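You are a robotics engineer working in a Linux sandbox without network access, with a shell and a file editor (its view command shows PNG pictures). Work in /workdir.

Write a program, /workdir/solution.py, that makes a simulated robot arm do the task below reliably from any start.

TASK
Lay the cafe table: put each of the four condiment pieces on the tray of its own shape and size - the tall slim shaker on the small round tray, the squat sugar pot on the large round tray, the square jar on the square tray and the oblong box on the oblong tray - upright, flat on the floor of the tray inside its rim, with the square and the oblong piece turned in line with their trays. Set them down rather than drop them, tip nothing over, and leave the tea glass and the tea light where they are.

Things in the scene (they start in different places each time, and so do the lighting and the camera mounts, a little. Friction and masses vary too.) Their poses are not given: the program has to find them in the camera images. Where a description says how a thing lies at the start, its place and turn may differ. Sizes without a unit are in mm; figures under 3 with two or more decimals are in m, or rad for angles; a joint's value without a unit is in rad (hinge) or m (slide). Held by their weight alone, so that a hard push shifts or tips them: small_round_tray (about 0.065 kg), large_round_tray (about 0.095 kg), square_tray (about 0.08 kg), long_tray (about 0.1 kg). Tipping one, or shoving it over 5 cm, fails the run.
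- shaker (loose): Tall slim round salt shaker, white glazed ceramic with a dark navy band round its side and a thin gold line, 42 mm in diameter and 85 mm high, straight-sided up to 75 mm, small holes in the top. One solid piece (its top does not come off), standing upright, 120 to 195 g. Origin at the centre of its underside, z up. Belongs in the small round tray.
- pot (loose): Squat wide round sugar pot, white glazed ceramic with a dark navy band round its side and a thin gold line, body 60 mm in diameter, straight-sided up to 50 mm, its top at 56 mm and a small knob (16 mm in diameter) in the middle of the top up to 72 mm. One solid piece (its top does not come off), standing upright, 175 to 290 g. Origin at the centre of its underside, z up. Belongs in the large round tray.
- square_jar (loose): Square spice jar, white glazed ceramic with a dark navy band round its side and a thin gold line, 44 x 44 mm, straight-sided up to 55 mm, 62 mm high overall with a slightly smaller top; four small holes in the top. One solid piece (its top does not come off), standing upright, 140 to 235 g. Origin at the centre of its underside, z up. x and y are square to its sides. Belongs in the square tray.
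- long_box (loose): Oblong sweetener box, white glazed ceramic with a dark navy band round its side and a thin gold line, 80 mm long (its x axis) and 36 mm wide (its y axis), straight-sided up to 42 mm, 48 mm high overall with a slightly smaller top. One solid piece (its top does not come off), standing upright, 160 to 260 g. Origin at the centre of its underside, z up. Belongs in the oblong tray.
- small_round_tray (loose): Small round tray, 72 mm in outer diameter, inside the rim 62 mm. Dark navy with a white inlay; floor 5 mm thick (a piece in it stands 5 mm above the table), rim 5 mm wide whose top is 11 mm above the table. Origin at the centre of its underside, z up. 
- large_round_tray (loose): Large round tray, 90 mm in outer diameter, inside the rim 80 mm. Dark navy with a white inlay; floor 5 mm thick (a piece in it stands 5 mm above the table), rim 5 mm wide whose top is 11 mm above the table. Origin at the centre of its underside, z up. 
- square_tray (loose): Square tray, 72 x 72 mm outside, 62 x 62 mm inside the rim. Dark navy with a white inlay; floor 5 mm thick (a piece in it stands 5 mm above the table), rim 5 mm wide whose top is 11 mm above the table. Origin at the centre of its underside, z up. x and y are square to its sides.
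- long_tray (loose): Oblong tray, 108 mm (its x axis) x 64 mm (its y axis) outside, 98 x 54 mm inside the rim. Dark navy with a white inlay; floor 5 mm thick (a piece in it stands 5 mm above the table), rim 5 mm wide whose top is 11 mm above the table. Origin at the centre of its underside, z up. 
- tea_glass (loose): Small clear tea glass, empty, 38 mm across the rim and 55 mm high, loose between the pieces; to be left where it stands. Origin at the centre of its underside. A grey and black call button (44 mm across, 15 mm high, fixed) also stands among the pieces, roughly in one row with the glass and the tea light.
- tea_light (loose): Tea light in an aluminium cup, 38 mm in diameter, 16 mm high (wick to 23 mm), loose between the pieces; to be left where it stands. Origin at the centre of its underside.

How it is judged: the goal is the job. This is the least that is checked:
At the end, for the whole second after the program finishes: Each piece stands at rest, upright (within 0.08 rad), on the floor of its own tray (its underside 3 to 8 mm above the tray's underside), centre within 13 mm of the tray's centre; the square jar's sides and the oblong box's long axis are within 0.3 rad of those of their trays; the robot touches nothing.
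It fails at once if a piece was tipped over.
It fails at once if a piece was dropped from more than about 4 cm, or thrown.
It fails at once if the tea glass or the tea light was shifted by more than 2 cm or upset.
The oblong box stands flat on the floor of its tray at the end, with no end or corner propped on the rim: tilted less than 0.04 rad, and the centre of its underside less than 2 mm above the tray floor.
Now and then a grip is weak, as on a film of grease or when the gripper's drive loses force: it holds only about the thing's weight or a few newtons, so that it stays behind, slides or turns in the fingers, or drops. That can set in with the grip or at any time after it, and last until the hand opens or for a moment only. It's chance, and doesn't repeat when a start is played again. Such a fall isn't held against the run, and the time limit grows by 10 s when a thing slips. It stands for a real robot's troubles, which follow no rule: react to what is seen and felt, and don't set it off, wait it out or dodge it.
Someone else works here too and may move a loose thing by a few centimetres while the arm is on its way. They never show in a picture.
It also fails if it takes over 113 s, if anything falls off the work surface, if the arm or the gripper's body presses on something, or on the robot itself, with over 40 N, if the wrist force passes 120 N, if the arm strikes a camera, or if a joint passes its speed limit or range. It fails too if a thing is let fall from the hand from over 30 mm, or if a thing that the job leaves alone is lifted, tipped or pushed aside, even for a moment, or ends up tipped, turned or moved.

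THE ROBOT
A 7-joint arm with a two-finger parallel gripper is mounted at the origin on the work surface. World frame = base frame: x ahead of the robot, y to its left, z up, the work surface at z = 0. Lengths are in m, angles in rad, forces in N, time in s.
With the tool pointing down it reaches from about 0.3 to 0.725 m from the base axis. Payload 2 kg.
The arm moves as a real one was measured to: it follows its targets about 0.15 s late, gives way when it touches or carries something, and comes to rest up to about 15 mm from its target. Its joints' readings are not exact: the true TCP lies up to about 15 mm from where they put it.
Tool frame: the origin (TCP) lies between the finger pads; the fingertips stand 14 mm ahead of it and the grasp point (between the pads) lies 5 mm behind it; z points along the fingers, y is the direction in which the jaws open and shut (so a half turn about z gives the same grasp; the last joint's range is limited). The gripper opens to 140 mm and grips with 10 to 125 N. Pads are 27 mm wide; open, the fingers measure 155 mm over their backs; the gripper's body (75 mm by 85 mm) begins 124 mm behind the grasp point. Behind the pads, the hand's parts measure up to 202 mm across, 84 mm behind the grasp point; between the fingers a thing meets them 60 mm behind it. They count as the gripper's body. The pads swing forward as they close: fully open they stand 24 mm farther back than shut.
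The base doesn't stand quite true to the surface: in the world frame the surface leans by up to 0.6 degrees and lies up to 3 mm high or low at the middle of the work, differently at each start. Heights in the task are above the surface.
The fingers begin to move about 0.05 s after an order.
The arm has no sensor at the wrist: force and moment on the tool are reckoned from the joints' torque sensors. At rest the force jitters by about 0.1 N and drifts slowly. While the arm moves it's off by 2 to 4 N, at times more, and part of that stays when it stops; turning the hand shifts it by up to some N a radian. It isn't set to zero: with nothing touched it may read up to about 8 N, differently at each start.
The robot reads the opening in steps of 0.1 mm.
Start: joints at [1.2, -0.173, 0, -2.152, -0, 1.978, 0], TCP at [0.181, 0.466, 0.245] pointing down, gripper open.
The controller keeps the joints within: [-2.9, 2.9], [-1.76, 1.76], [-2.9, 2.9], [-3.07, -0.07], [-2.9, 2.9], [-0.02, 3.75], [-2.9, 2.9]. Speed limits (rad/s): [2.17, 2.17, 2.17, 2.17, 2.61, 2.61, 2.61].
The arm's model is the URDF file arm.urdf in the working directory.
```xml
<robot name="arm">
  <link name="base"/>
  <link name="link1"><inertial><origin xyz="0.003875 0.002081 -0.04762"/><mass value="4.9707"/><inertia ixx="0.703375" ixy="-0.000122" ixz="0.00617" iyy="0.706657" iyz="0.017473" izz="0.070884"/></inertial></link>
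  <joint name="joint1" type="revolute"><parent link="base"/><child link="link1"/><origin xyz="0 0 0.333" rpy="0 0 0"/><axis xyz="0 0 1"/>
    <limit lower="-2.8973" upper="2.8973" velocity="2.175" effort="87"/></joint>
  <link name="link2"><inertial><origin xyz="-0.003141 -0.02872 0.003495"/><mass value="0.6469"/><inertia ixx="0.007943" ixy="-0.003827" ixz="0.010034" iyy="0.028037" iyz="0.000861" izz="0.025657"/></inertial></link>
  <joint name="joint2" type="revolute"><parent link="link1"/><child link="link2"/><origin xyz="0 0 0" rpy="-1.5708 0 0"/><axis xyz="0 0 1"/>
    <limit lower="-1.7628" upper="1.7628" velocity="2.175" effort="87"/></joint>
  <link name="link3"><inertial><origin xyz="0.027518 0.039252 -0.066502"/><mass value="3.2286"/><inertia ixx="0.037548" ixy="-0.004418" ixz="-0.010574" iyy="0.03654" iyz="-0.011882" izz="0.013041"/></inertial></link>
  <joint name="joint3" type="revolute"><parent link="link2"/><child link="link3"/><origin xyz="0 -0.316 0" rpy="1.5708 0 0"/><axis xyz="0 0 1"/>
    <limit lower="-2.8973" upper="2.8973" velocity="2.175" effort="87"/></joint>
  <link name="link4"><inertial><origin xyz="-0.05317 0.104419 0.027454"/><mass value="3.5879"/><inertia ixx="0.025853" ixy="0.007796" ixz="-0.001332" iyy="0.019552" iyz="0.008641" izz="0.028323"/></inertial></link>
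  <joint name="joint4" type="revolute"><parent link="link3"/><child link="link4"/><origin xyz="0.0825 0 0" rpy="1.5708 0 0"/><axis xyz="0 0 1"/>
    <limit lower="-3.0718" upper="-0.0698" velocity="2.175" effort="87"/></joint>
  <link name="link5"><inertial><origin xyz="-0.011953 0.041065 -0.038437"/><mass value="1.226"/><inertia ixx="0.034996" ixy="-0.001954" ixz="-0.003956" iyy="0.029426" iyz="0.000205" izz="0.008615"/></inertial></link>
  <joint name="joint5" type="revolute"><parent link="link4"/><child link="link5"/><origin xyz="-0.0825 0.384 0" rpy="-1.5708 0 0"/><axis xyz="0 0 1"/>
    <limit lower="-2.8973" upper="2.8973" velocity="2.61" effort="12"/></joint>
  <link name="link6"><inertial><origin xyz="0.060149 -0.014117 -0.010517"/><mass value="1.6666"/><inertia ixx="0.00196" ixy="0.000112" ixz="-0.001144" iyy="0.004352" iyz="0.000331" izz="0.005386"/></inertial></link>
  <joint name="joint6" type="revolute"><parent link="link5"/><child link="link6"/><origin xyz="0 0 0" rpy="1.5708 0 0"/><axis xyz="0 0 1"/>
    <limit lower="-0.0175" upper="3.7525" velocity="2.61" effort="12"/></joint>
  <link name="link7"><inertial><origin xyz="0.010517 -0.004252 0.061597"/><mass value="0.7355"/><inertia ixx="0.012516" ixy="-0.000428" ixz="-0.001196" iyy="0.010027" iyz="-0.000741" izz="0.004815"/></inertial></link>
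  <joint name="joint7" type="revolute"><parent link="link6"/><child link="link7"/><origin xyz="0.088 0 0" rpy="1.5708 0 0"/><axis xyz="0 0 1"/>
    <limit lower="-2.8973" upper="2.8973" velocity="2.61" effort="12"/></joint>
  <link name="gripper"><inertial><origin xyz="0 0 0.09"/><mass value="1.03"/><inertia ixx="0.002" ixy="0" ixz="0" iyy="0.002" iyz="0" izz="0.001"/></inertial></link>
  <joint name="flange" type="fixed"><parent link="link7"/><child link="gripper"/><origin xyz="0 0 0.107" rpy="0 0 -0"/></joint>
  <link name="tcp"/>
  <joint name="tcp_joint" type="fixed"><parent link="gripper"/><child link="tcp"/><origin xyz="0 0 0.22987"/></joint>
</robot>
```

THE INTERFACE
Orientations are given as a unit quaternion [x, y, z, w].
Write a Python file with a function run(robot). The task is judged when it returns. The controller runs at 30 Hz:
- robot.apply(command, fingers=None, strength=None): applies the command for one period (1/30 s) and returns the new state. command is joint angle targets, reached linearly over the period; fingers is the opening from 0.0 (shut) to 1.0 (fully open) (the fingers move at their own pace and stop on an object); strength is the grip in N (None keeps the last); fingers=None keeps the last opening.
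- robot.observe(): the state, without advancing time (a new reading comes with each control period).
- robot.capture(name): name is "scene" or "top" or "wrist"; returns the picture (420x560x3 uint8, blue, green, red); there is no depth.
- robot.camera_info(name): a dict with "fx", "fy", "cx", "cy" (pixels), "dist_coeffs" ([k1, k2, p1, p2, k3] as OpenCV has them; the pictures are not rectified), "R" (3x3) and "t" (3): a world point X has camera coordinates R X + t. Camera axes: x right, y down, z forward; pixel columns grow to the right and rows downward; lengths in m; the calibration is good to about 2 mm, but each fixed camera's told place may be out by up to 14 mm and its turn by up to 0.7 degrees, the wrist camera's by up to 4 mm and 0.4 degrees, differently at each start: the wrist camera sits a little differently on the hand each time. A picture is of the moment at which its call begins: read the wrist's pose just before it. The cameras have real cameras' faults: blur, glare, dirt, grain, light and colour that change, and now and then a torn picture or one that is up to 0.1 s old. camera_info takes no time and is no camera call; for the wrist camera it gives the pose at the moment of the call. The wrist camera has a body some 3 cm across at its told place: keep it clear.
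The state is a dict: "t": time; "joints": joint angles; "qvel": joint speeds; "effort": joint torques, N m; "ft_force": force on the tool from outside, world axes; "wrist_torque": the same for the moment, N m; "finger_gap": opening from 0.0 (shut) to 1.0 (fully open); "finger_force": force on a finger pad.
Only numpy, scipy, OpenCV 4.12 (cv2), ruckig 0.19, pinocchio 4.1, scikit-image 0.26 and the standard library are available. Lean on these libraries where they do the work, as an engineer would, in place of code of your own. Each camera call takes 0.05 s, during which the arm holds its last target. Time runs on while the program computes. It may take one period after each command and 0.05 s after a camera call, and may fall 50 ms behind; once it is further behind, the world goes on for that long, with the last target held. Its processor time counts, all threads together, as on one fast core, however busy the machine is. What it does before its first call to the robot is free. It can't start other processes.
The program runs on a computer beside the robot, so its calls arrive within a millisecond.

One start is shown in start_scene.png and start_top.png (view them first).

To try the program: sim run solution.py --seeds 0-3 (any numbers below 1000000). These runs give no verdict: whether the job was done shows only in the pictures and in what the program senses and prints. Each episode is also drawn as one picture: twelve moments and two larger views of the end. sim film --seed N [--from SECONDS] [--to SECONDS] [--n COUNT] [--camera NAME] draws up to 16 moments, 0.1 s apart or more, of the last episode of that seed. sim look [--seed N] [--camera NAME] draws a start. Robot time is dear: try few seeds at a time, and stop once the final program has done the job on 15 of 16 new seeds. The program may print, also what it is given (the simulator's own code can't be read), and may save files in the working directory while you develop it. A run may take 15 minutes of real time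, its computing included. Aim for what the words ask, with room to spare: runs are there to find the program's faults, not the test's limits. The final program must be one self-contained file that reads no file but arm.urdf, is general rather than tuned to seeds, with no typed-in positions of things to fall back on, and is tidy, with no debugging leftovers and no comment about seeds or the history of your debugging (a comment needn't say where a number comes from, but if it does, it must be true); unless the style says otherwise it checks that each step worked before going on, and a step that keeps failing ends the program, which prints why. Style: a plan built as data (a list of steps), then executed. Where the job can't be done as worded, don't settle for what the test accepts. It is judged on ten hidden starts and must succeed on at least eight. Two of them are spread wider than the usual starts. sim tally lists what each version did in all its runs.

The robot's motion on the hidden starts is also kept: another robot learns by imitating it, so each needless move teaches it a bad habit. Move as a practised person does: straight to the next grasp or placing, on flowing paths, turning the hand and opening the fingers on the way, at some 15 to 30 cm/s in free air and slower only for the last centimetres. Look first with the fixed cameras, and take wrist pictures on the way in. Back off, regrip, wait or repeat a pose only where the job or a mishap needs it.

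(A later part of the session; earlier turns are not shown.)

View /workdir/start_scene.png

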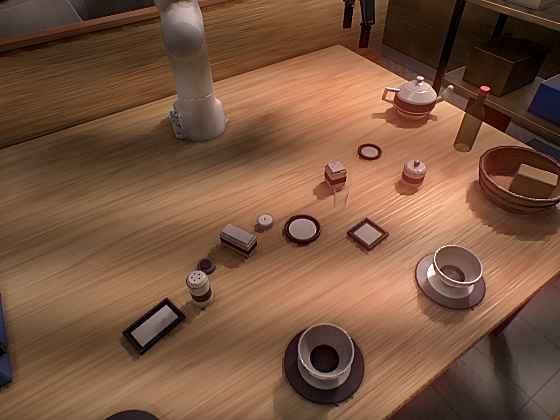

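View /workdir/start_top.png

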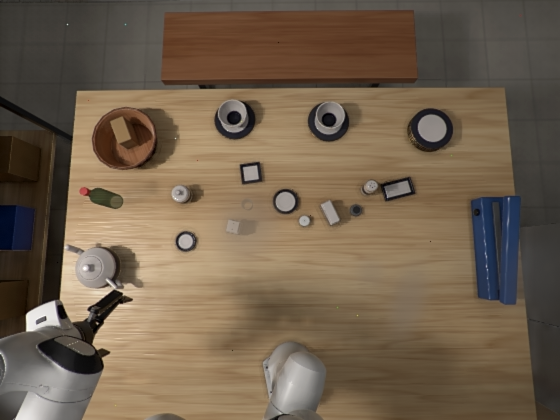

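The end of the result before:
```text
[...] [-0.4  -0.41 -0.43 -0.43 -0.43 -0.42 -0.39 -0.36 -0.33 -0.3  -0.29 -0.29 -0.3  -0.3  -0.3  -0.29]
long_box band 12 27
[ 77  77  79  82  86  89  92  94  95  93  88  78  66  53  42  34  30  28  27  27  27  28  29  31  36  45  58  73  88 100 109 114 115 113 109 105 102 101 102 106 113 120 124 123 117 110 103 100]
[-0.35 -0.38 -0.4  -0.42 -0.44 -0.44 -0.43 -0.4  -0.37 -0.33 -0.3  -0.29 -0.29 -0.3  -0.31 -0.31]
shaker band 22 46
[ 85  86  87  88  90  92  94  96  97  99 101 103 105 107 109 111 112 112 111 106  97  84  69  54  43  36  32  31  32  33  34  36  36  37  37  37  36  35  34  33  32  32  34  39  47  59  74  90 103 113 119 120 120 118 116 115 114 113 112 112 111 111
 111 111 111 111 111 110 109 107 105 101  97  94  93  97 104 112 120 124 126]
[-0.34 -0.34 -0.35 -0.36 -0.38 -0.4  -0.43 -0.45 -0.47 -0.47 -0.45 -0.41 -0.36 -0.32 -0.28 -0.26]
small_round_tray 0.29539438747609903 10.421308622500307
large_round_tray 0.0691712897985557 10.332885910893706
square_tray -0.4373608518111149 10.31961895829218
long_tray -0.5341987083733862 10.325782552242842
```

```bash
cd /workdir; cat > solution.py <<'E'
"""Lays the cafe table: each condiment piece goes on the tray of its own shape and size.

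The fixed cameras give a map of the table, from which a list of pick and place steps is
planned. While the steps run, wrist pictures keep the map and the piece in the hand up to
date, and the force on the tool tells when a piece stands on its tray.
"""
import itertools
import os
from collections import Counter, deque
from dataclasses import dataclass
from functools import cache

import cv2
import numpy as np
import pinocchio as pin
import ruckig
from scipy.optimize import least_squares
from skimage.feature import peak_local_max

cv2.setNumThreads(1)
norm = np.linalg.norm
MM = 1e-3
UP = np.array([0.0, 0.0, 1.0])


class Mishap(Exception):
    """A step did not work out."""


# ------------------------------------------------------------------ the things


@dataclass(frozen=True)
class Shape:
    """An upright prism, round or rectangular, with a slightly smaller top."""
    kind: str
    round: bool
    length: float
    width: float
    side: float          # height of the straight side
    top: float           # height of the flat top
    height: float        # overall height
    inset: float = 0.0   # how much smaller the top is on each side
    gold: float = 0.0    # height of the gold line's upper edge

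    @property
    def period(self):
        """The turn after which it looks the same; 0 if any turn will do."""
        return 0.0 if self.round else np.pi / 2 if self.length == self.width else np.pi

    @cache
    def ring(self, z, inset=0.0, count=40):
        """Points along the outline at height z, and their outward normals."""
        hx, hy = self.length / 2 - inset, self.width / 2 - inset
        if self.round:
            angles = np.arange(count) * 2 * np.pi / count
            normals = np.c_[np.cos(angles), np.sin(angles), np.zeros(count)]
            return normals * hx + z * UP, normals
        corners = np.array([[hx, -hy, z], [hx, hy, z], [-hx, hy, z], [-hx, -hy, z]])
        points, normals = [], []
        for a, b in zip(corners, np.roll(corners, -1, axis=0)):
            along, n = (b - a) / norm(b - a), round(count * norm(b - a) / (4 * (hx + hy)))
            points.append(np.linspace(a + MM * along, b - MM * along, n))
            normals.append(np.tile(np.cross(along, UP), (n, 1)))
        return np.vstack(points), np.vstack(normals)

    def body(self, pose):
        """Points whose convex hull is the thing at this pose."""
        rings = self.ring(0.0), self.ring(self.side), self.ring(self.top, self.inset)
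        return transform(pose, np.vstack([r[0] for r in rings] + [self.height * UP]))


def shape_mm(kind, is_round, *sizes):
    return Shape(kind, is_round, *(size * MM for size in sizes))


SHAPES = {
    "shaker": shape_mm("piece", True, 42, 42, 75, 85, 85, 6, 75),
    "pot": shape_mm("piece", True, 60, 60, 50, 56, 72, 6, 47.5),
    "square_jar": shape_mm("piece", False, 44, 44, 55, 62, 62, 3, 51),
    "long_box": shape_mm("piece", False, 80, 36, 42, 48, 48, 3, 39),
    "small_round_tray": shape_mm("tray", True, 72, 72, 11, 11, 11),
    "large_round_tray": shape_mm("tray", True, 90, 90, 11, 11, 11),
    "square_tray": shape_mm("tray", False, 72, 72, 11, 11, 11),
    "long_tray": shape_mm("tray", False, 108, 64, 11, 11, 11),
    # The tea light and the call button are not told apart: one outline covers either.
    "low_thing_1": shape_mm("low", True, 41, 41, 14, 14, 23),
    "low_thing_2": shape_mm("low", True, 41, 41, 14, 14, 23),
    "tea_glass": shape_mm("glass", True, 38, 38, 55, 55, 55),
}
TRAY_OF = {"shaker": "small_round_tray", "pot": "large_round_tray",
           "square_jar": "square_tray", "long_box": "long_tray"}
TRAY_FLOOR = 5 * MM
INLAY_INSET = 10 * MM     # from a tray's outer edge to its white inlay
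BAND = (0.29, 0.64)       # the navy band's edges, as shares of a piece's straight side


def names_of(kind):
    return [name for name, shape in SHAPES.items() if shape.kind == kind]


def upright(x, y, z=0.0, yaw=0.0):
    return pin.SE3(pin.exp3(yaw * UP), np.array([x, y, z], float))


def yaw_of(pose):
    return np.arctan2(pose.rotation[1, 0], pose.rotation[0, 0])


def transform(pose, points):
    return points @ pose.rotation.T + pose.translation


def apart(a, b):
    """The level distance between two poses."""
    return norm((a.translation - b.translation)[:2])


def wrap(angle, period):
    return (angle + period / 2) % period - period / 2 if period else 0.0


# ------------------------------------------------------------------ pictures

TINT, LIGHT = 0, 1


@cache
def rectify_maps(K, distortion, size):
    K = np.reshape(K, (3, 3))
    return cv2.initUndistortRectifyMap(K, np.array(distortion), None, K, size, cv2.CV_16SC2)


class View:
    """A rectified picture, kept as the slopes of two channels: tint (blue over red, which
    sets every thing apart from the wood and its shadows) and lightness."""

    def __init__(self, image, info, blur):
        self.K = np.array([[info["fx"], 0, info["cx"]], [0, info["fy"], info["cy"]], [0, 0, 1]])
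        self.extrinsic = pin.SE3(np.array(info["R"]), np.array(info["t"]))
        self.rows, columns = image.shape[:2]
        maps = rectify_maps(tuple(self.K.ravel()), tuple(info["dist_coeffs"]), (columns, self.rows))
        image = cv2.remap(image, *maps, cv2.INTER_LINEAR, borderMode=cv2.BORDER_REPLICATE).astype(np.float32)
        mean = float(image[::8, ::8].mean())
        blue, green, red = cv2.split(image + 0.15 * mean)
        self.tint = cv2.log(blue / red)
        self.contrast = float(np.clip(-np.median(self.tint[::6, ::6]), 0.15, 0.6))
        # In units of a weak edge, with the lightness channel stacked below the tint.
        channels = np.vstack([self.tint / (0.07 * self.contrast), green / (0.05 * mean)])
        self.slopes = cv2.merge(self.gradient(channels, 0.8))
        gx, gy = self.gradient(channels, blur)
        size = cv2.sqrt(gx * gx + gy * gy + 1)
        self.directions = cv2.merge([gx / size, gy / size])
        self.clear = np.pad(np.ones((self.rows - 6, columns - 6), np.uint8), 3)

    @staticmethod
    def gradient(image, sigma):
        smooth, gain = cv2.GaussianBlur(image, (2 * round(2.5 * sigma) + 1,) * 2, sigma), np.hypot(sigma, 1) / 8
        return cv2.Sobel(smooth, -1, 1, 0, scale=gain), cv2.Sobel(smooth, -1, 0, 1, scale=gain)

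    @property
    def eye(self):
        return self.extrinsic.inverse().translation

    def project(self, points):
        h = transform(self.extrinsic, points) @ self.K.T
        return h[..., :2] / np.maximum(h[..., 2:], 0.01)

    def on_plane(self, pixels, z):
        rays = np.c_[pixels, np.ones(len(pixels))] @ np.linalg.inv(self.K).T @ self.extrinsic.rotation
        return self.eye + rays * (z - self.eye[2]) / rays[:, 2:]

    def without(self, bodies, margin=2):
        """This view with the parts covered by some convex bodies left out of account."""
        view = object.__new__(View)
        vars(view).update(vars(self), clear=self.clear.copy())
        for points in bodies:
            hull = cv2.convexHull(np.round(self.project(points)).astype(np.int32))
            cv2.fillConvexPoly(view.clear, hull, 0)
            cv2.polylines(view.clear, [hull], True, 0, 2 * margin)
        return view

    def sample(self, field, pixels, channel, normals):
        """A field along each edge's normal at pixels[edge, k], and whether it can be seen there."""
        u, v = pixels[..., 0].astype(np.float32), pixels[..., 1].astype(np.float32)
        seen = cv2.remap(self.clear, u, v, cv2.INTER_NEAREST)
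        g = cv2.remap(field, u, v + (channel * self.rows).astype(np.float32)[:, None], cv2.INTER_LINEAR)
        normals = normals.astype(np.float32)
        return (g[..., 0] * normals[:, :1] + g[..., 1] * normals[:, 1:]) * seen, seen

    def blobs(self, z, count):
        """The most marked places within the arm's reach at which something differs from the wood."""
        tint = cv2.resize(self.tint, None, fx=0.5, fy=0.5, interpolation=cv2.INTER_AREA)
        wood = (cv2.medianBlur(np.uint8(np.clip(tint * 150 + 200, 0, 255)), 31) - 200.0) / 150
        spots = np.clip((tint - wood) / self.contrast, 0, 0.5) * self.clear[::2, ::2]
        peaks = peak_local_max(cv2.GaussianBlur(spots, (0, 0), 2.6), min_distance=3, threshold_abs=0.01)
        x, y, _ = self.on_plane(peaks[:, ::-1] * 2 + 0.5, z).T
        return np.c_[x, y][(np.abs(np.hypot(x, y) - 0.52) < 0.26) & (x > np.abs(y) / 2)][:count]


def model_edges(shape, pose, view):
    """The edges that a thing shows at this pose: points in its own frame, the direction in
    the picture in which the channel rises there, that channel, and a weight."""
    parts = []

    def project(points):
        return view.project(transform(pose, points))

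    def add(points, tangents, sign, channel, weight):
        normals = sign * tangents[:, ::-1] * [1, -1] / (norm(tangents, axis=1, keepdims=True) + 1e-9)
        parts.append((points, normals, np.full(len(points), channel), np.ones(len(points)) * weight))

    def silhouette(rings, sign, channel, weight=1.0, below=np.inf, count=44):
        points = np.vstack([r[0] for r in rings])
        pixels = project(points)
        order = cv2.convexHull(pixels.astype(np.float32), returnPoints=False).ravel()
        order = np.r_[order, order[0]]
        steps = np.diff(pixels[order], axis=0)
        along = np.r_[0, np.cumsum(norm(steps, axis=1))]
        at = (np.arange(count) + 0.5) * along[-1] / count
        i = np.searchsorted(along, at) - 1
        share = ((at - along[i]) / (along[i + 1] - along[i]))[:, None]
        points = points[order[i]] * (1 - share) + points[order[i + 1]] * share
        keep = points[:, 2] < below
        add(points[keep], steps[i][keep], sign, channel, weight)

    def line(points, normals, sign, weight=1.0):
        add(points, project(points + MM * normals[:, [1, 0, 2]] * [1, -1, 0]) - project(points), sign, LIGHT, weight)

    foot, shoulder, top = shape.ring(0.0), shape.ring(shape.side), shape.ring(shape.top, shape.inset)
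    if shape.kind == "tray":
        silhouette([foot, shoulder], 1, LIGHT)
        line(*shape.ring(TRAY_FLOOR, INLAY_INSET), -1)
    elif shape.kind == "piece":
        silhouette([shape.ring(shape.gold), shoulder, top], -1, TINT)
        silhouette([foot, shoulder, top], -1, TINT, 0.5, below=shape.gold - 3 * MM)
        for share, sign in zip(BAND, (1, -1)):
            points, normals = shape.ring(share * shape.side)
            sight = pose.actInv(view.eye) - points
            facing = np.sum(sight * normals, axis=1) / norm(sight, axis=1)
            keep = facing > 0.12
            line(points[keep], normals[keep], sign, np.minimum(facing[keep] / 0.35, 1))
    else:
        silhouette([shape.ring(0.0, 4 * MM) if shape.kind == "glass" else foot, top], -1, TINT)
    return [np.concatenate(column) for column in zip(*parts)]


def all_turns(shape, step=0.3):
    return np.linspace(0, shape.period, max(round(shape.period / step), 1), endpoint=False)


def search(shape, pose, views, reach, turns=(0.0,), step=3 * MM):
    """The best match among level shifts and turns of a pose: (score up to 1, pose)."""
    ticks = np.arange(-round(reach / step), round(reach / step) + 1) * step
    shifts = np.stack(np.meshgrid(ticks, ticks, [0.0]), axis=-1).reshape(-1, 3)
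    centre = pose.act(0.8 * shape.side * UP)
    moves = [(view.project(centre + shifts) - view.project(centre)).astype(np.float32) for view in views]
    best = -1.0, pose
    for turn in turns:
        turned = pin.SE3(pin.exp3(turn * UP) @ pose.rotation, pose.translation)
        score = 0.0
        for view, move in zip(views, moves):
            points, normals, channel, weight = model_edges(shape, turned, view)
            pixels = view.project(transform(turned, points)).astype(np.float32)[:, None] + move
            match, seen = view.sample(view.directions, pixels, channel, normals)
            score = score + weight @ match / np.maximum(weight @ seen, 0.35 * weight.sum()) / len(views)
        i = np.argmax(score)
        if score[i] > best[0]:
            best = score[i], pin.SE3(turned.rotation, turned.translation + shifts[i])
    return best


@dataclass
class Fit:
    pose: pin.SE3
    found: float      # share of the visible edges that the pictures bear out
    visible: float    # share of the edges that are in sight


def refine(shape, pose, views, spread, reaches=(5, 3, 2)):
    """Gauss-Newton fit of a thing's edges to those in the pictures. spread is the doubt about
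    the given pose: shifts along the frame's axes, then turns about them. Bloom, which moves
    all of a channel's edges alike, is solved for as well."""
    prior, pivot = pose, shape.side * UP
    stiffness = 1 / np.square(np.r_[spread, 0.4, 1.0])
    for reach in reaches:
        error = np.r_[pose.act(pivot) - prior.act(pivot), pin.log3(pose.rotation @ prior.rotation.T), 0, 0]
        H, b = np.diag(stiffness), -error * stiffness
        found = visible = total = 0.0
        for view in views:
            points, normals, channel, weight = model_edges(shape, pose, view)
            points = transform(pose, points)
            pixels = view.project(points)
            offsets = np.arange(-reach - 1, reach + 2.0)
            slope, seen = view.sample(view.slopes, pixels[:, None] + normals[:, None] * offsets[:, None], channel, normals)
            k = np.argmax(slope[:, 1:-1], axis=1) + 1
            left, peak, right = (slope[np.arange(len(k)), k + d] for d in (-1, 0, 1))
            miss = offsets[k] + np.clip(0.5 * (right - left) / np.maximum(2 * peak - left - right, 1e-6), -1, 1)
            seen = seen.all(axis=1)
            strength = seen * (peak >= np.maximum(left, right)) * np.clip(peak - 0.3, 0, 1)
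            w = weight * strength / (1 + (2 * miss / reach) ** 2) / 2
            rate = np.stack([np.sum((view.project(points + 1e-4 * e) - pixels) * normals, axis=1) / 1e-4
                             for e in np.eye(3)], axis=1)
            J = np.c_[rate, np.cross(points - pose.act(pivot), rate), channel == TINT, channel == LIGHT]
            H += J.T @ (J * w[:, None])
            b += J.T @ (w * miss)
            found, visible, total = found + weight @ strength, visible + weight @ seen, total + weight.sum()
        step = np.linalg.solve(H, b)
        rotation = pin.exp3(step[3:6]) @ pose.rotation
        pose = pin.SE3(rotation, pose.act(pivot) + step[:3] - rotation @ pivot)
    return Fit(pose, found / max(visible, 1.0), visible / total)


def standing(shape, rise=0.1 * MM):
    """The spread for a thing that stands on the table."""
    return [0.03, 0.03, rise, 1e-4, 1e-4, 1.0 if shape.period else 1e-4]


# ------------------------------------------------------------------ the first look


def fixed_views(robot):
    """The top and scene views, each the median of three pictures."""
    return [View(np.median([robot.capture(name) for _ in range(3)], axis=0).astype(np.uint8),
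                 robot.camera_info(name), blur=1.2) for name in ("top", "scene")]


def assign(names, places, views, least_score):
    """Finds each thing at one of the places, such that together they match best."""
    options = []
    for name in names:
        shape = SHAPES[name]
        matches = [search(shape, upright(*place), views, 18 * MM, all_turns(shape)) for place in places]
        options.append(sorted((m for m in matches if m[0] > least_score), key=lambda m: -m[0])[:5])
    choices = [choice for choice in itertools.product(*options)
               if all(apart(a[1], b[1]) > 0.04 for a, b in itertools.combinations(choice, 2))]
    best = max(choices, key=lambda choice: sum(score for score, _ in choice), default=())
    return {name: refine(SHAPES[name], pose, views, standing(SHAPES[name]), (3, 2, 2)).pose
            for name, (_, pose) in zip(names, best)}


def register(views, sightings):
    """Corrects the fixed cameras' told poses so that they agree about where the trays are."""
    pixels = [view.project(points) for view, points in zip(views, sightings)]
    told = [view.extrinsic for view in views]
    spread = np.array([7 * MM] * 3 + [0.006] * 3)

    def residuals(x):
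        points = np.pad(x[12:].reshape(-1, 2), [(0, 0), (0, 1)])
        for view, base, change in zip(views, told, x[:12].reshape(2, 6) * spread):
            view.extrinsic = pin.exp6(change) * base
        return np.r_[x[:12], 2 * np.ravel([view.project(points) - p for view, p in zip(views, pixels)])]

    start = np.r_[np.zeros(12), sightings[0][:, :2].ravel()]
    residuals(least_squares(residuals, start, loss="soft_l1", f_scale=2.0, x_scale="jac", max_nfev=20).x)


def survey(views):
    """The poses of everything on the table, from the two fixed views, which it registers."""
    def match(name, pose, views, reach):
        shape = SHAPES[name]
        return refine(shape, search(shape, pose, views, reach)[1], views, standing(shape), (3, 2, 2)).pose

    top, scene = views
    trays = assign(names_of("tray"), top.blobs(TRAY_FLOOR, 14), [top], 0.5)
    if not trays:
        raise Mishap("the four trays were not all seen")
    register(views, [np.array([pose.translation for pose in trays.values()]),
                     np.array([match(name, pose, [scene], 0.045).translation for name, pose in trays.items()])])
    poses = {name: match(name, pose, views, 0.027) for name, pose in trays.items()}
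    for kind, z, count, least_score in (("piece", 0.045, 9, 0.45), ("low", 0.01, 4, 0.55), ("glass", 0.03, 6, 0.36)):
        rest = [view.without([SHAPES[name].body(pose) for name, pose in poses.items()], 1) for view in views]
        places = []
        for place in np.vstack([view.blobs(z, count) for view in rest]):
            if all(norm(place - other) > 0.015 for other in places):
                places.append(place)
        poses.update(assign(names_of(kind), places, rest, least_score))
    if not set(TRAY_OF) <= set(poses):
        raise Mishap("the four pieces were not all seen")
    return poses


# ------------------------------------------------------------------ the arm

PERIOD = 1 / 30
CAPTURE_TIME = 0.05
FULL_GAP = 140 * MM
PAD_WIDTH, PAD_THICKNESS, PAD_LENGTH = 27 * MM, 8 * MM, 62 * MM
KNUCKLE = 36 * MM         # how far the linkage behind a pad stands out from the pad's face
GRIP_FORCE = 45.0
SPEED = 0.27


def tip_ahead(gap):
    """How far the fingertips stand ahead of the TCP: they swing back as the hand opens."""
    return 14 * MM - 24 * MM * (gap / FULL_GAP) ** 2.5


def finger_bodies(gap):
    """Convex bodies, in the tool frame, that cover the two pads and their linkages."""
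    tip, face = tip_ahead(gap), gap / 2
    pad = [(face, tip), (face + PAD_THICKNESS, tip), (face, tip - PAD_LENGTH), (face + 14 * MM, tip - PAD_LENGTH)]
    linkage = [(face, tip - PAD_LENGTH), (face + KNUCKLE, tip - PAD_LENGTH), (0.0, -0.15), (0.065, -0.13)]
    return [np.array([(x, side * y, z) for y, z in outline for x in (-half, half)])
            for side in (-1, 1) for outline, half in ((pad, PAD_WIDTH / 2), (linkage, 18 * MM))]


def tool_pose(x, y, z, yaw, pitch):
    """The tool pointing down, turned by yaw and then pitched about the jaws' axis."""
    return pin.SE3(pin.rpy.rpyToMatrix(np.pi, pitch, yaw), np.array([x, y, z], float))


class Glide:
    """A jerk-limited motion of some coordinates, whose goal may change at any time."""

    def __init__(self, position, acceleration):
        count = len(position)
        self.planner, self.input, self.path = ruckig.Ruckig(count), ruckig.InputParameter(count), ruckig.Trajectory(count)
        self.input.current_position = list(position)
        self.input.max_acceleration, self.input.max_jerk = [acceleration] * count, [8 * acceleration] * count
        self.input.synchronization = ruckig.Synchronization.Phase
        self.aim(position, 1.0)

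    def aim(self, goal, speed):
        self.input.target_position = list(np.atleast_1d(goal))
        self.input.max_velocity = [speed] * self.input.degrees_of_freedom

    def advance(self, dt):
        now = self.input
        self.planner.calculate(now, self.path)
        now.current_position, now.current_velocity, now.current_acceleration = self.path.at_time(dt)
        return now.current_position


class Arm:
    """Steers the tool along a smooth reference (x, y, z, yaw, pitch), making up for the
    joints' lag, friction and sag."""
    FRICTION = np.array([0.012, 0.012, 0.012, 0.012, 0.012, 0.026, 0.011])
    LEAD, LAG, GAIN, INTEGRAL_GAIN = 0.10, 0.08, 0.9, 2.5

    def __init__(self, robot):
        self.model = pin.buildModelFromUrdf(os.path.join(os.path.dirname(os.path.abspath(__file__)), "arm.urdf"))
        self.data, self.tcp = self.model.createData(), self.model.getFrameId("tcp")
        self.robot, self.state = robot, robot.observe()
        self.joints = np.array(self.state["joints"])
        self.expected, self.play, self.integral = self.joints.copy(), np.zeros(7), np.zeros(7)
        self.reference = np.r_[self.pose.translation, yaw_of(self.pose), 0.0]
        x, y, z, yaw, pitch = self.reference
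        self.level, self.lift, self.turn, self.tilt = Glide([x, y], 0.8), Glide([z], 0.9), Glide([yaw], 5.0), Glide([pitch], 2.0)
        self.velocity = np.zeros(5)
        self.opening = self.wanted_opening = self.gap
        self.finger_speed, self.clock = 0.1, self.time

    def forward(self, joints):
        pin.framesForwardKinematics(self.model, self.data, joints)
        return self.data.oMf[self.tcp].copy()

    def inverse(self, goal, joints):
        """Newton steps from the given joints, with the third joint kept at zero."""
        for _ in range(3):
            pose = self.forward(joints)
            error = np.r_[goal.translation - pose.translation, pin.log3(goal.rotation @ pose.rotation.T), -joints[2]]
            J = np.vstack([pin.computeFrameJacobian(self.model, self.data, joints, self.tcp, pin.LOCAL_WORLD_ALIGNED), np.eye(7)[2]])
            joints = joints + np.linalg.solve(J.T @ J + 1e-4 * np.eye(7), J.T @ error)
        return np.clip(joints, self.model.lowerPositionLimit + 0.1, self.model.upperPositionLimit - 0.1)

    @property
    def pose(self):
        return self.forward(np.array(self.state["joints"]))

    @property
    def gap(self):
        return self.state["finger_gap"] * FULL_GAP

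    @property
    def time(self):
        return self.state["t"]

    def fingers(self, gap, speed):
        self.wanted_opening, self.finger_speed = gap, speed

    def tick(self, before_picture=False):
        """One control period. The target is held during a picture, so it is set ahead by half of that."""
        until = self.robot.observe()["t"] + PERIOD + before_picture * CAPTURE_TIME / 2
        dt, self.clock = np.clip(until - self.clock, PERIOD / 4, 2 * PERIOD), until
        reference = np.concatenate([glide.advance(dt) for glide in (self.level, self.lift, self.turn, self.tilt)])
        self.reference, self.velocity = reference, (reference - self.reference) / dt
        joints = self.inverse(tool_pose(*reference), self.joints)
        error = self.expected - self.robot.observe()["joints"]
        self.integral = np.clip(self.integral + self.INTEGRAL_GAIN * dt * np.clip(error, -0.01, 0.01), -0.05, 0.05)
        self.play = np.clip(self.play + 4 * (joints - self.joints), -self.FRICTION, self.FRICTION)
        command = joints + self.LEAD * (joints - self.joints) / dt + self.play + self.GAIN * error + self.integral
        self.expected += (joints - self.expected) * dt / (dt + self.LAG)
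        self.joints = joints
        self.opening += np.clip(self.wanted_opening - self.opening, -self.finger_speed * dt, self.finger_speed * dt)
        self.state = self.robot.apply(command, fingers=self.opening / FULL_GAP, strength=GRIP_FORCE)

    def wait(self, seconds):
        for _ in range(round(seconds / PERIOD)):
            self.tick()

    def picture(self):
        """A wrist view, and the tool's pose when it was taken."""
        self.tick(before_picture=True)
        info, pose = self.robot.camera_info("wrist"), self.pose
        return View(self.robot.capture("wrist"), info, blur=2.5), pose


# ------------------------------------------------------------------ planning

TIP_HEIGHT = {"shaker": 30 * MM, "pot": 22 * MM, "square_jar": 24 * MM, "long_box": 19 * MM}
FINGER_ROOM = 13 * MM     # between each open finger and the piece
HEADROOM = 22 * MM        # over whatever the hand or its load passes


@dataclass
class Step:
    action: str
    piece: str
    target: str


@dataclass
class Grasp:
    cost: float
    yaw: float        # of the hand
    width: float      # of the piece between the pads


def distance_to(shape, pose, points):
    """Level distance from points to a thing's outline; negative inside."""
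    if abs(pose.rotation[2, 2]) < 0.9:
        return norm(points - pose.act(shape.height / 2 * UP)[:2], axis=-1) - np.hypot(shape.height, shape.length) / 2
    local = (points - pose.translation[:2]) @ pose.rotation[:2, :2]
    if shape.round:
        return norm(local, axis=-1) - shape.length / 2
    over = np.abs(local) - [shape.length / 2, shape.width / 2]
    return norm(np.maximum(over, 0), axis=-1) + np.minimum(over.max(axis=-1), 0)


def hand_cost(piece, spot, yaws, width, poses):
    """For each yaw of the open hand round the piece at this spot: a cost for coming near
    other things and for twisting the wrist."""
    cost = np.zeros(len(yaws))
    turns = np.array([[np.cos(yaws), np.sin(yaws)], [-np.sin(yaws), np.cos(yaws)]]).transpose(2, 0, 1)
    for stand_out, lowest in ((PAD_THICKNESS, TIP_HEIGHT[piece]), (KNUCKLE, TIP_HEIGHT[piece] + PAD_LENGTH)):
        outline = [(x, side * (width / 2 + y)) for x in (-PAD_WIDTH / 2, 0, PAD_WIDTH / 2) for side in (-1, 1)
                   for y in (0, FINGER_ROOM + stand_out)]
        points = spot.translation[:2] + np.array(outline) @ turns
        for name, pose in poses.items():
            if name != piece and SHAPES[name].height > lowest - 7 * MM:
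                room = distance_to(SHAPES[name], pose, points).min(axis=1)
                cost += np.square(np.maximum(18 * MM - room, 0) / (10 * MM))
    twist = np.abs(yaws - np.arctan2(spot.translation[1], spot.translation[0]))
    return cost + 0.03 * twist ** 2 + 100 * (twist > 2.5)


def hand_yaws(piece, base, period):
    """The yaws that the hand may take when its piece must be at yaw base, up to its symmetry."""
    period = period or np.pi / 18
    return wrap(base, period) + period * np.arange(-round(np.pi / period), round(np.pi / period) + 1)


def choose_release(piece, poses, yaw, turn_in_hand, width):
    """The best yaw of the hand over the tray, when it comes with this yaw: (cost, yaw)."""
    shape, tray = SHAPES[piece], poses[TRAY_OF[piece]]
    yaws = hand_yaws(piece, yaw if shape.round else yaw_of(tray) - turn_in_hand, shape.period)
    costs = hand_cost(piece, tray, yaws, width, poses) + 0.15 * np.abs(yaws - yaw)
    return costs.min(), yaws[costs.argmin()]


def choose_grasp(piece, poses, yaw):
    """The grasp with room for the fingers at both ends and the least turning from this yaw."""
    shape, pose = SHAPES[piece], poses[piece]
    ways = [(0.0, shape.width, 0.0)] + [(np.pi / 2, shape.length, 0.8)] * (shape.length != shape.width)
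    grasps = []
    for turn, width, handicap in ways:
        yaws = hand_yaws(piece, yaw if shape.round else yaw_of(pose) - turn, shape.period)
        costs = hand_cost(piece, pose, yaws, width, poses) + 0.15 * np.abs(yaws - yaw) + handicap
        for i in np.argsort(costs)[:1 if shape.round else 2]:
            grasps.append(Grasp(costs[i] + choose_release(piece, poses, yaws[i], turn, width)[0], yaws[i], width))
    return min(grasps, key=lambda grasp: grasp.cost)


def steps_for(piece):
    return [Step("pick", piece, piece), Step("place", piece, TRAY_OF[piece])]


def make_plan(poses, start):
    """The steps, in the order that makes for short moves and leaves the fingers room."""
    @cache
    def grasp_cost(piece, done):
        then = {name: poses[TRAY_OF[name]] if name in done else pose for name, pose in poses.items()}
        return choose_grasp(piece, then, np.arctan2(*poses[piece].translation[1::-1])).cost

    def cost(order):
        origins = [start] + [poses[TRAY_OF[piece]] for piece in order]
        return sum(apart(origin, poses[piece]) + grasp_cost(piece, frozenset(order[:i]))
                   for i, (piece, origin) in enumerate(zip(order, origins)))

    return [step for piece in min(itertools.permutations(TRAY_OF), key=cost) for step in steps_for(piece)]


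# ------------------------------------------------------------------ doing the job


class Worker:
    """Carries out steps, keeping the map of the table in the frame of the arm's own readings."""
    PICTURE_INTERVAL = 0.24

    def __init__(self, arm, poses, fixed):
        self.arm, self.poses = arm, poses
        self.fixed_extrinsics = [view.extrinsic for view in fixed]
        self.drift = np.zeros(3)      # of the map since the fixed cameras made it
        self.anchored = False         # whether wrist pictures have tied the map to the arm yet
        self.sightings = {}           # from the last wrist picture
        self.fixed_at = {}            # name: how far off the hand was when the thing was last measured
        self.last_picture = -np.inf
        self.held = self.in_hand = self.as_gripped = self.grip_gap = None
        self.laid = set()

    # ---- seeing

    def bodies(self, *but):
        return [SHAPES[name].body(pose) for name, pose in self.poses.items() if name not in but and name != self.held]

    def sight(self, name, view, focus):
        """Where a wrist view shows a thing, or None."""
        shape, guess = SHAPES[name], self.sightings.get(name, self.poses[name])
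        guess = upright(*guess.translation[:2], self.poses[name].translation[2], yaw_of(guess))
        view = view.without(self.bodies(name))
        score, pose = search(shape, guess, [view], 12 * MM if self.anchored else 30 * MM)
        if score < 0.6 and name == focus:
            score, pose = search(shape, self.poses[name], [view], 68 * MM, all_turns(shape, 0.25), step=4 * MM)
        if score < 0.55:
            return None
        fit = refine(shape, pose, [view], standing(shape, 6 * MM if shape.kind == "tray" else 3 * MM))
        dbg('sight', self.arm.time, name, score, fit, view, self.poses[name])
        return fit.pose if fit.found > 0.55 and fit.visible > 0.25 else None

    def look(self, focus):
        """Takes a wrist picture and brings the map and the piece in the hand up to date."""
        view, hand = self.arm.picture()
        self.last_picture = self.arm.time
        view = view.without([transform(hand, body) for body in finger_bodies(self.arm.gap)])
        if self.held:
            self.watch_held(view, hand)
            view = view.without([SHAPES[self.held].body(hand * self.in_hand)], 3)

        def in_picture(name):
            pixel = view.project(self.poses[name].act(SHAPES[name].side * UP))
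            return np.all(np.abs(pixel - view.K[:2, 2]) < view.K[:2, 2] - 25)

        free = [name for piece, tray in TRAY_OF.items() if piece not in self.laid for name in (piece, tray)
                if name != self.held and in_picture(name)]
        nearest = sorted(free, key=lambda name: apart(self.poses[name], self.poses[focus]))[:3]
        sightings = {name: pose for name in nearest if (pose := self.sight(name, view, focus)) is not None}
        # A picture may be late or torn: a jump counts only when two pictures agree on it.
        sure = {name: pose for name, pose in sightings.items() if apart(pose, self.poses[name]) < 6 * MM
                or name in self.sightings and apart(pose, self.sightings[name]) < 6 * MM}
        self.sightings = sightings
        self.update_map(sure)
        if focus in sure:
            self.fixed_at[focus] = apart(hand, sure[focus])
        elif focus in sightings:
            self.fixed_at.pop(focus, None)

    def update_map(self, sure):
        """What the things seen have shifted in common is the arm's error, and holds for all."""
        if not sure:
            return
        shifts = {name: pose.translation - self.poses[name].translation for name, pose in sure.items()}
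        votes = list(shifts.values())
        if self.anchored and (len(votes) == 2 or len(votes) == 1 and norm(votes[0][:2]) > 10 * MM):
            votes += [np.zeros(3)] * (3 - len(votes))
        common = np.median(votes, axis=0)
        common[2] = 0.5 * np.average([s[2] for s in shifts.values()],
                                     weights=[1.0 if SHAPES[name].kind == "tray" else 0.3 for name in shifts])
        self.drift += common
        self.anchored = True
        for name, pose in self.poses.items():
            pose = self.poses[name] = upright(*common) * pose
            if name in sure:
                self.poses[name] = upright(*sure[name].translation[:2], pose.translation[2], yaw_of(sure[name]))

    def watch_held(self, view, hand):
        """Measures the piece in the hand, where it can slide along the pads and turn between them."""
        shape = SHAPES[self.held]
        view = view.without([])
        view.extrinsic = view.extrinsic * hand
        spread = [8 * MM, 4 * MM, 8 * MM, 0.005, 0.08, 0.02 if shape.period else 1e-4]
        fit = refine(shape, self.in_hand, [view], spread, (10, 6, 3, 2))
        dbg('held', self.arm.time, self.held, 0, fit, view, self.in_hand)
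        if fit.found > 0.45:
            self.in_hand = fit.pose

    # ---- moving

    def clear_height(self, goal, radius, ignore):
        """The height of the tallest thing near the rest of the straight way to the goal."""
        way = np.linspace(self.arm.pose.translation[:2], goal[:2], 40)
        heights = [SHAPES[name].body(pose)[:, 2].max() for name, pose in self.poses.items()
                   if name not in ignore and distance_to(SHAPES[name], pose, way).min() < radius]
        unseen = 0.0 if "tea_glass" in self.poses else SHAPES["tea_glass"].height
        return max(heights + [self.drift[2] + unseen])

    def check_grip(self):
        if self.held and self.arm.gap < self.grip_gap - 5 * MM:
            raise Mishap(f"the {self.held} slipped out of the fingers")

    def travel(self, focus, aim, radius, arc, opening=None):
        """Rises, crosses over and sinks towards the focus in one sweep, looking on the way.
        aim() gives the tool's goal, and how far below the TCP the hand or its load ends.
        Returns as soon as the hand is lined up, without stopping it."""
        arm, start = self.arm, self.arm.time
        self.fixed_at.pop(focus, None)
        crossing, level_speed, turn_speed, misses = False, SPEED, 1.0, 0
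        arc = max(arc, arm.reference[2] - 0.12)
        while True:
            goal, below = aim()
            way = goal[:2] - arm.reference[:2]
            gate = self.poses[focus].translation[2] + SHAPES[focus].height + below + 10 * MM
            floor = self.clear_height(goal, radius, (focus, self.held)) + below + HEADROOM
            height = max(floor, gate + min(arc, 0.45 * norm(way)))
            if not crossing and arm.reference[2] > max(floor, gate + 10 * MM) - HEADROOM - 4 * MM:
                crossing = True
                level_speed = SPEED * max(np.abs(way).max() / max(norm(way), MM), 0.7)
                turn_speed = np.clip(abs(goal[3] - arm.reference[3]) / (norm(way) / SPEED * 0.8 + 0.1), 0.5, 1.6)
            arm.lift.aim(height, 0.22 if height > arm.reference[2] else 0.14)
            if crossing:
                arm.level.aim(goal[:2], level_speed)
                arm.turn.aim(goal[3], turn_speed)
                arm.tilt.aim(goal[4], 0.6)
                if opening:
                    arm.fingers(opening(), 0.1)
            off = norm(goal[:2] - arm.pose.translation[:2])
            turned = np.abs(goal[3:] - arm.reference[3:]).max() < 0.04
            if crossing and off < 5 * MM and turned and self.fixed_at.get(focus, np.inf) < 0.04:
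                return
            if (self.held or norm(way) < 0.25) and arm.time - self.last_picture > self.PICTURE_INTERVAL:
                self.look(focus)
                misses = misses + 1 if off < 0.01 and focus not in self.sightings else 0
            else:
                arm.tick()
            self.check_grip()
            if misses > 3 or arm.time - start > 10:
                raise Mishap(f"the hand could not be lined up with the {focus}")

    def pick(self, step):
        arm, piece, shape = self.arm, step.piece, SHAPES[step.piece]
        self.laid.discard(piece)
        first_yaw = arm.reference[3]
        grasp, chosen_for = choose_grasp(piece, self.poses, first_yaw), self.poses[piece]

        def aim():
            nonlocal grasp, chosen_for
            pose = self.poses[piece]
            if apart(pose, chosen_for) > 0.02:
                grasp, chosen_for = choose_grasp(piece, self.poses, grasp.yaw), pose
            yaw = grasp.yaw + wrap(yaw_of(pose) - yaw_of(chosen_for), shape.period)
            z = pose.translation[2] + TIP_HEIGHT[piece] + tip_ahead(grasp.width)
            return np.r_[pose.translation[:2], z, yaw, 0.0], tip_ahead(grasp.width)

        self.travel(piece, aim, 0.055, 0.04, lambda: grasp.width + 2 * FINGER_ROOM)
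        forces, start = deque(maxlen=10), arm.time
        while True:
            goal, _ = aim()
            arm.level.aim(goal[:2], 0.05)
            arm.turn.aim(goal[3], 0.5)
            above = arm.pose.translation[2] - goal[2]
            arm.lift.aim(goal[2], 0.14 if above > 0.04 else 0.08)
            if above < 2.5 * MM or arm.time - start > 3:
                break
            if above > 0.02 and arm.time - self.last_picture > self.PICTURE_INTERVAL:
                self.look(piece)
            else:
                arm.tick()
            forces.append(arm.state["ft_force"][2])
            if forces[-1] > np.median(forces) + 7:
                raise Mishap(f"the fingers met something on the way down to the {piece}")
        dbg('grasp', arm.time, piece, (arm.pose.translation - goal[:3]) * 1000, self.drift * 1000)
        arm.fingers(grasp.width - 12 * MM, 0.09)
        gaps = deque([np.inf] * 3, maxlen=3)
        while arm.opening > arm.wanted_opening or gaps[0] - gaps[-1] > 0.3 * MM:
            arm.tick()
            gaps.append(arm.gap)
        dbg('closed', arm.time, arm.gap, arm.state['finger_force'])
        if abs(arm.gap - grasp.width) > 5 * MM:
            raise Mishap(f"the fingers closed to {arm.gap / MM:.0f} mm, not on the {piece}")
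        arm.fingers(0.0, 0.2)
        self.held, self.grip_gap = piece, arm.gap
        self.in_hand = arm.pose.actInv(self.poses[piece])
        self.look(TRAY_OF[piece])
        self.as_gripped = self.in_hand

    def place(self, step):
        arm, piece, tray, shape = self.arm, step.piece, step.target, SHAPES[step.piece]
        turn_in_hand = yaw_of(arm.pose * self.in_hand) - yaw_of(arm.pose)
        chosen_for = self.poses[tray]
        release = choose_release(piece, self.poses, arm.reference[3], turn_in_hand, self.grip_gap)[1]

        def aim():
            nonlocal release, chosen_for
            pose = self.poses[tray]
            if apart(pose, chosen_for) > 0.02:
                release, chosen_for = choose_release(piece, self.poses, release, turn_in_hand, self.grip_gap)[1], pose
            load = tool_pose(0, 0, 0, release, 0) * self.in_hand
            yaw = release + wrap(yaw_of(pose) - yaw_of(load), shape.period)
            load = tool_pose(0, 0, 0, yaw, 0) * self.in_hand
            return np.r_[pose.act(TRAY_FLOOR * UP) - load.translation, yaw, 0.0], -shape.body(load)[:, 2].min()

        self.travel(tray, aim, np.hypot(shape.length, shape.width * (not shape.round)) / 2 + 15 * MM, 0.015)
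        forces, start = deque(maxlen=12), arm.time
        while True:
            goal, _ = aim()
            above = arm.pose.translation[2] - goal[2]
            arm.level.aim(goal[:2], 0.05)
            arm.turn.aim(goal[3], 0.5)
            arm.lift.aim(goal[2] - 0.02, 0.1 if above > 0.03 else 0.028)
            if above > 12 * MM and arm.time - self.last_picture > self.PICTURE_INTERVAL:
                self.look(tray)
            else:
                arm.tick()
            self.check_grip()
            forces.append(arm.state["ft_force"][2])
            dbg('down', arm.time, above * 1000, (arm.pose.translation - arm.reference[:3]) * 1000, arm.state["ft_force"])
            if above < 14 * MM and forces[-1] > np.median(forces) + 3.5 or above < -12 * MM or arm.time - start > 4:
                break
        dbg('contact', arm.time, piece, (arm.pose.translation - goal[:3]) * 1000, self.drift * 1000)
        arm.lift.aim(arm.pose.translation[2], 0.05)
        self.poses[piece] = arm.pose * self.in_hand
        self.held = None
        self.laid.add(piece)
        arm.opening = arm.gap
        arm.fingers(self.grip_gap + 2 * FINGER_ROOM - 4 * MM, 0.08)
        while arm.gap < self.grip_gap + 12 * MM:
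            arm.tick()

    def withdraw(self):
        """Lifts the empty hand straight up, clear of everything under it."""
        arm = self.arm
        height = self.clear_height(arm.reference, 0.06, ()) + tip_ahead(arm.gap) + HEADROOM
        arm.lift.aim(max(height, arm.reference[2]), 0.2)
        while arm.reference[2] < height - MM:
            arm.tick()


def run(robot):
    arm = Arm(robot)
    views = fixed_views(robot)
    worker = Worker(arm, survey(views), views)
    plan = deque(make_plan(worker.poses, arm.pose))
    try:
        while plan:
            step = plan.popleft()
            print(f"{arm.time:5.1f} s  {step.action} {step.piece}")
            getattr(worker, step.action)(step)
        worker.withdraw()
    except Mishap as mishap:
        print(mishap)
E
cat > dev/rec.py <<'E'

import pickle as _pk, traceback as _tb, time as _tm
_DBG=[]
def dbg(kind,*a):
    if kind in('sight','held'):
        t,name,score,fit,view,prior=a
        _DBG.append((kind,t,name,score,fit.pose.homogeneous,fit.found,fit.visible,view.extrinsic.homogeneous,prior.homogeneous))
    else: _DBG.append((kind,*a))
class _Rec:
    def __init__(s,r): s.r=r; s.log=[]; s.pics=[]
    def observe(s): return s.r.observe()
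    def camera_info(s,n): return s.r.camera_info(n)
    def capture(s,n):
        st=s.r.observe(); c=s.r.camera_info(n); im=s.r.capture(n); s.pics.append((n,st,c,im)); return im
    def apply(s,c,fingers=None,strength=None):
        st=s.r.apply(c,fingers=fingers,strength=strength); s.log.append((np.array(c),fingers,st,_ARM[0].reference.copy() if _ARM else None)); return st
_ARM=[]
_ai=Arm.__init__
def _init(self,r): _ai(self,r); _ARM.append(self)
Arm.__init__=_init
_run=run
def run(robot):
    r=_Rec(robot)
    try: _run(r)
    except Exception: print(_tb.format_exc())
    for n in('top','scene','wrist'): r.capture(n)
    k=int(abs(robot.camera_info('top')['t'][0])*1e7)%100000
    print('key',k)
    _pk.dump((r.log,r.pics,_DBG),open(f'/workdir/data/r_{k}.pkl','wb'))
E
cat > dev/go.sh <<'E'
#!/bin/bash
cd /workdir; cat solution.py dev/rec.py > trial.py
sim run trial.py --seeds $1 > data/out.txt; cat data/out.txt
awk '/^seed [0-9]+:/{s=$2; sub(":","",s)} /^ *key /{system("mv data/r_"$2".pkl data/run_"s".pkl")}' data/out.txt
E
chmod +x dev/go.sh
cat > dev/t_fix2.py <<'E'
import sys,pickle,time; sys.path.insert(0,'.')
from solution import *
def draw(im,view,sh,pose,f):
    P,n,c,w=model_edges(sh,pose,view)
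    for p,cc in zip(view.project(transform(pose,P)),c): cv2.circle(im,tuple(np.int32((p+.5)*f)),1,(0,0,255) if cc else (255,0,0),-1)
if __name__=='__main__':
  ims=[]
  for i in range(16):
    d=pickle.load(open(f'data/fix_{i}.pkl','rb')); t=time.time()
    views=[View(np.median(d[n][1],axis=0).astype(np.uint8),d[n][0],1.2) for n in('top','scene')]
    poses=survey(views);t1=time.time(); plan=make_plan(poses,upright(.18,.47)); print(i,round(t1-t,2),round(time.time()-t1,2),len(poses),[(s.piece,round(choose_grasp(s.piece,poses,0).cost,2)) for s in plan[::2]])
    im=cv2.resize(cv2.undistort(d['scene'][1][0],views[1].K,d['scene'][0]['dist_coeffs']),None,fx=1.5,fy=1.5)
    for n,p in poses.items():
        draw(im,views[1],SHAPES[n],p,1.5); cv2.putText(im,n[:8],tuple(np.int32(views[1].project(p.translation)*1.5+[0,22])),0,.4,(255,255,255))
    ims.append(im[170:520,90:730])
  ims+=[ims[0]*0]*2
  cv2.imwrite('pics/a.png',np.vstack([np.hstack(ims[i:i+3]) for i in range(0,18,3)]))
E
python3 dev/t_fix2.py
```

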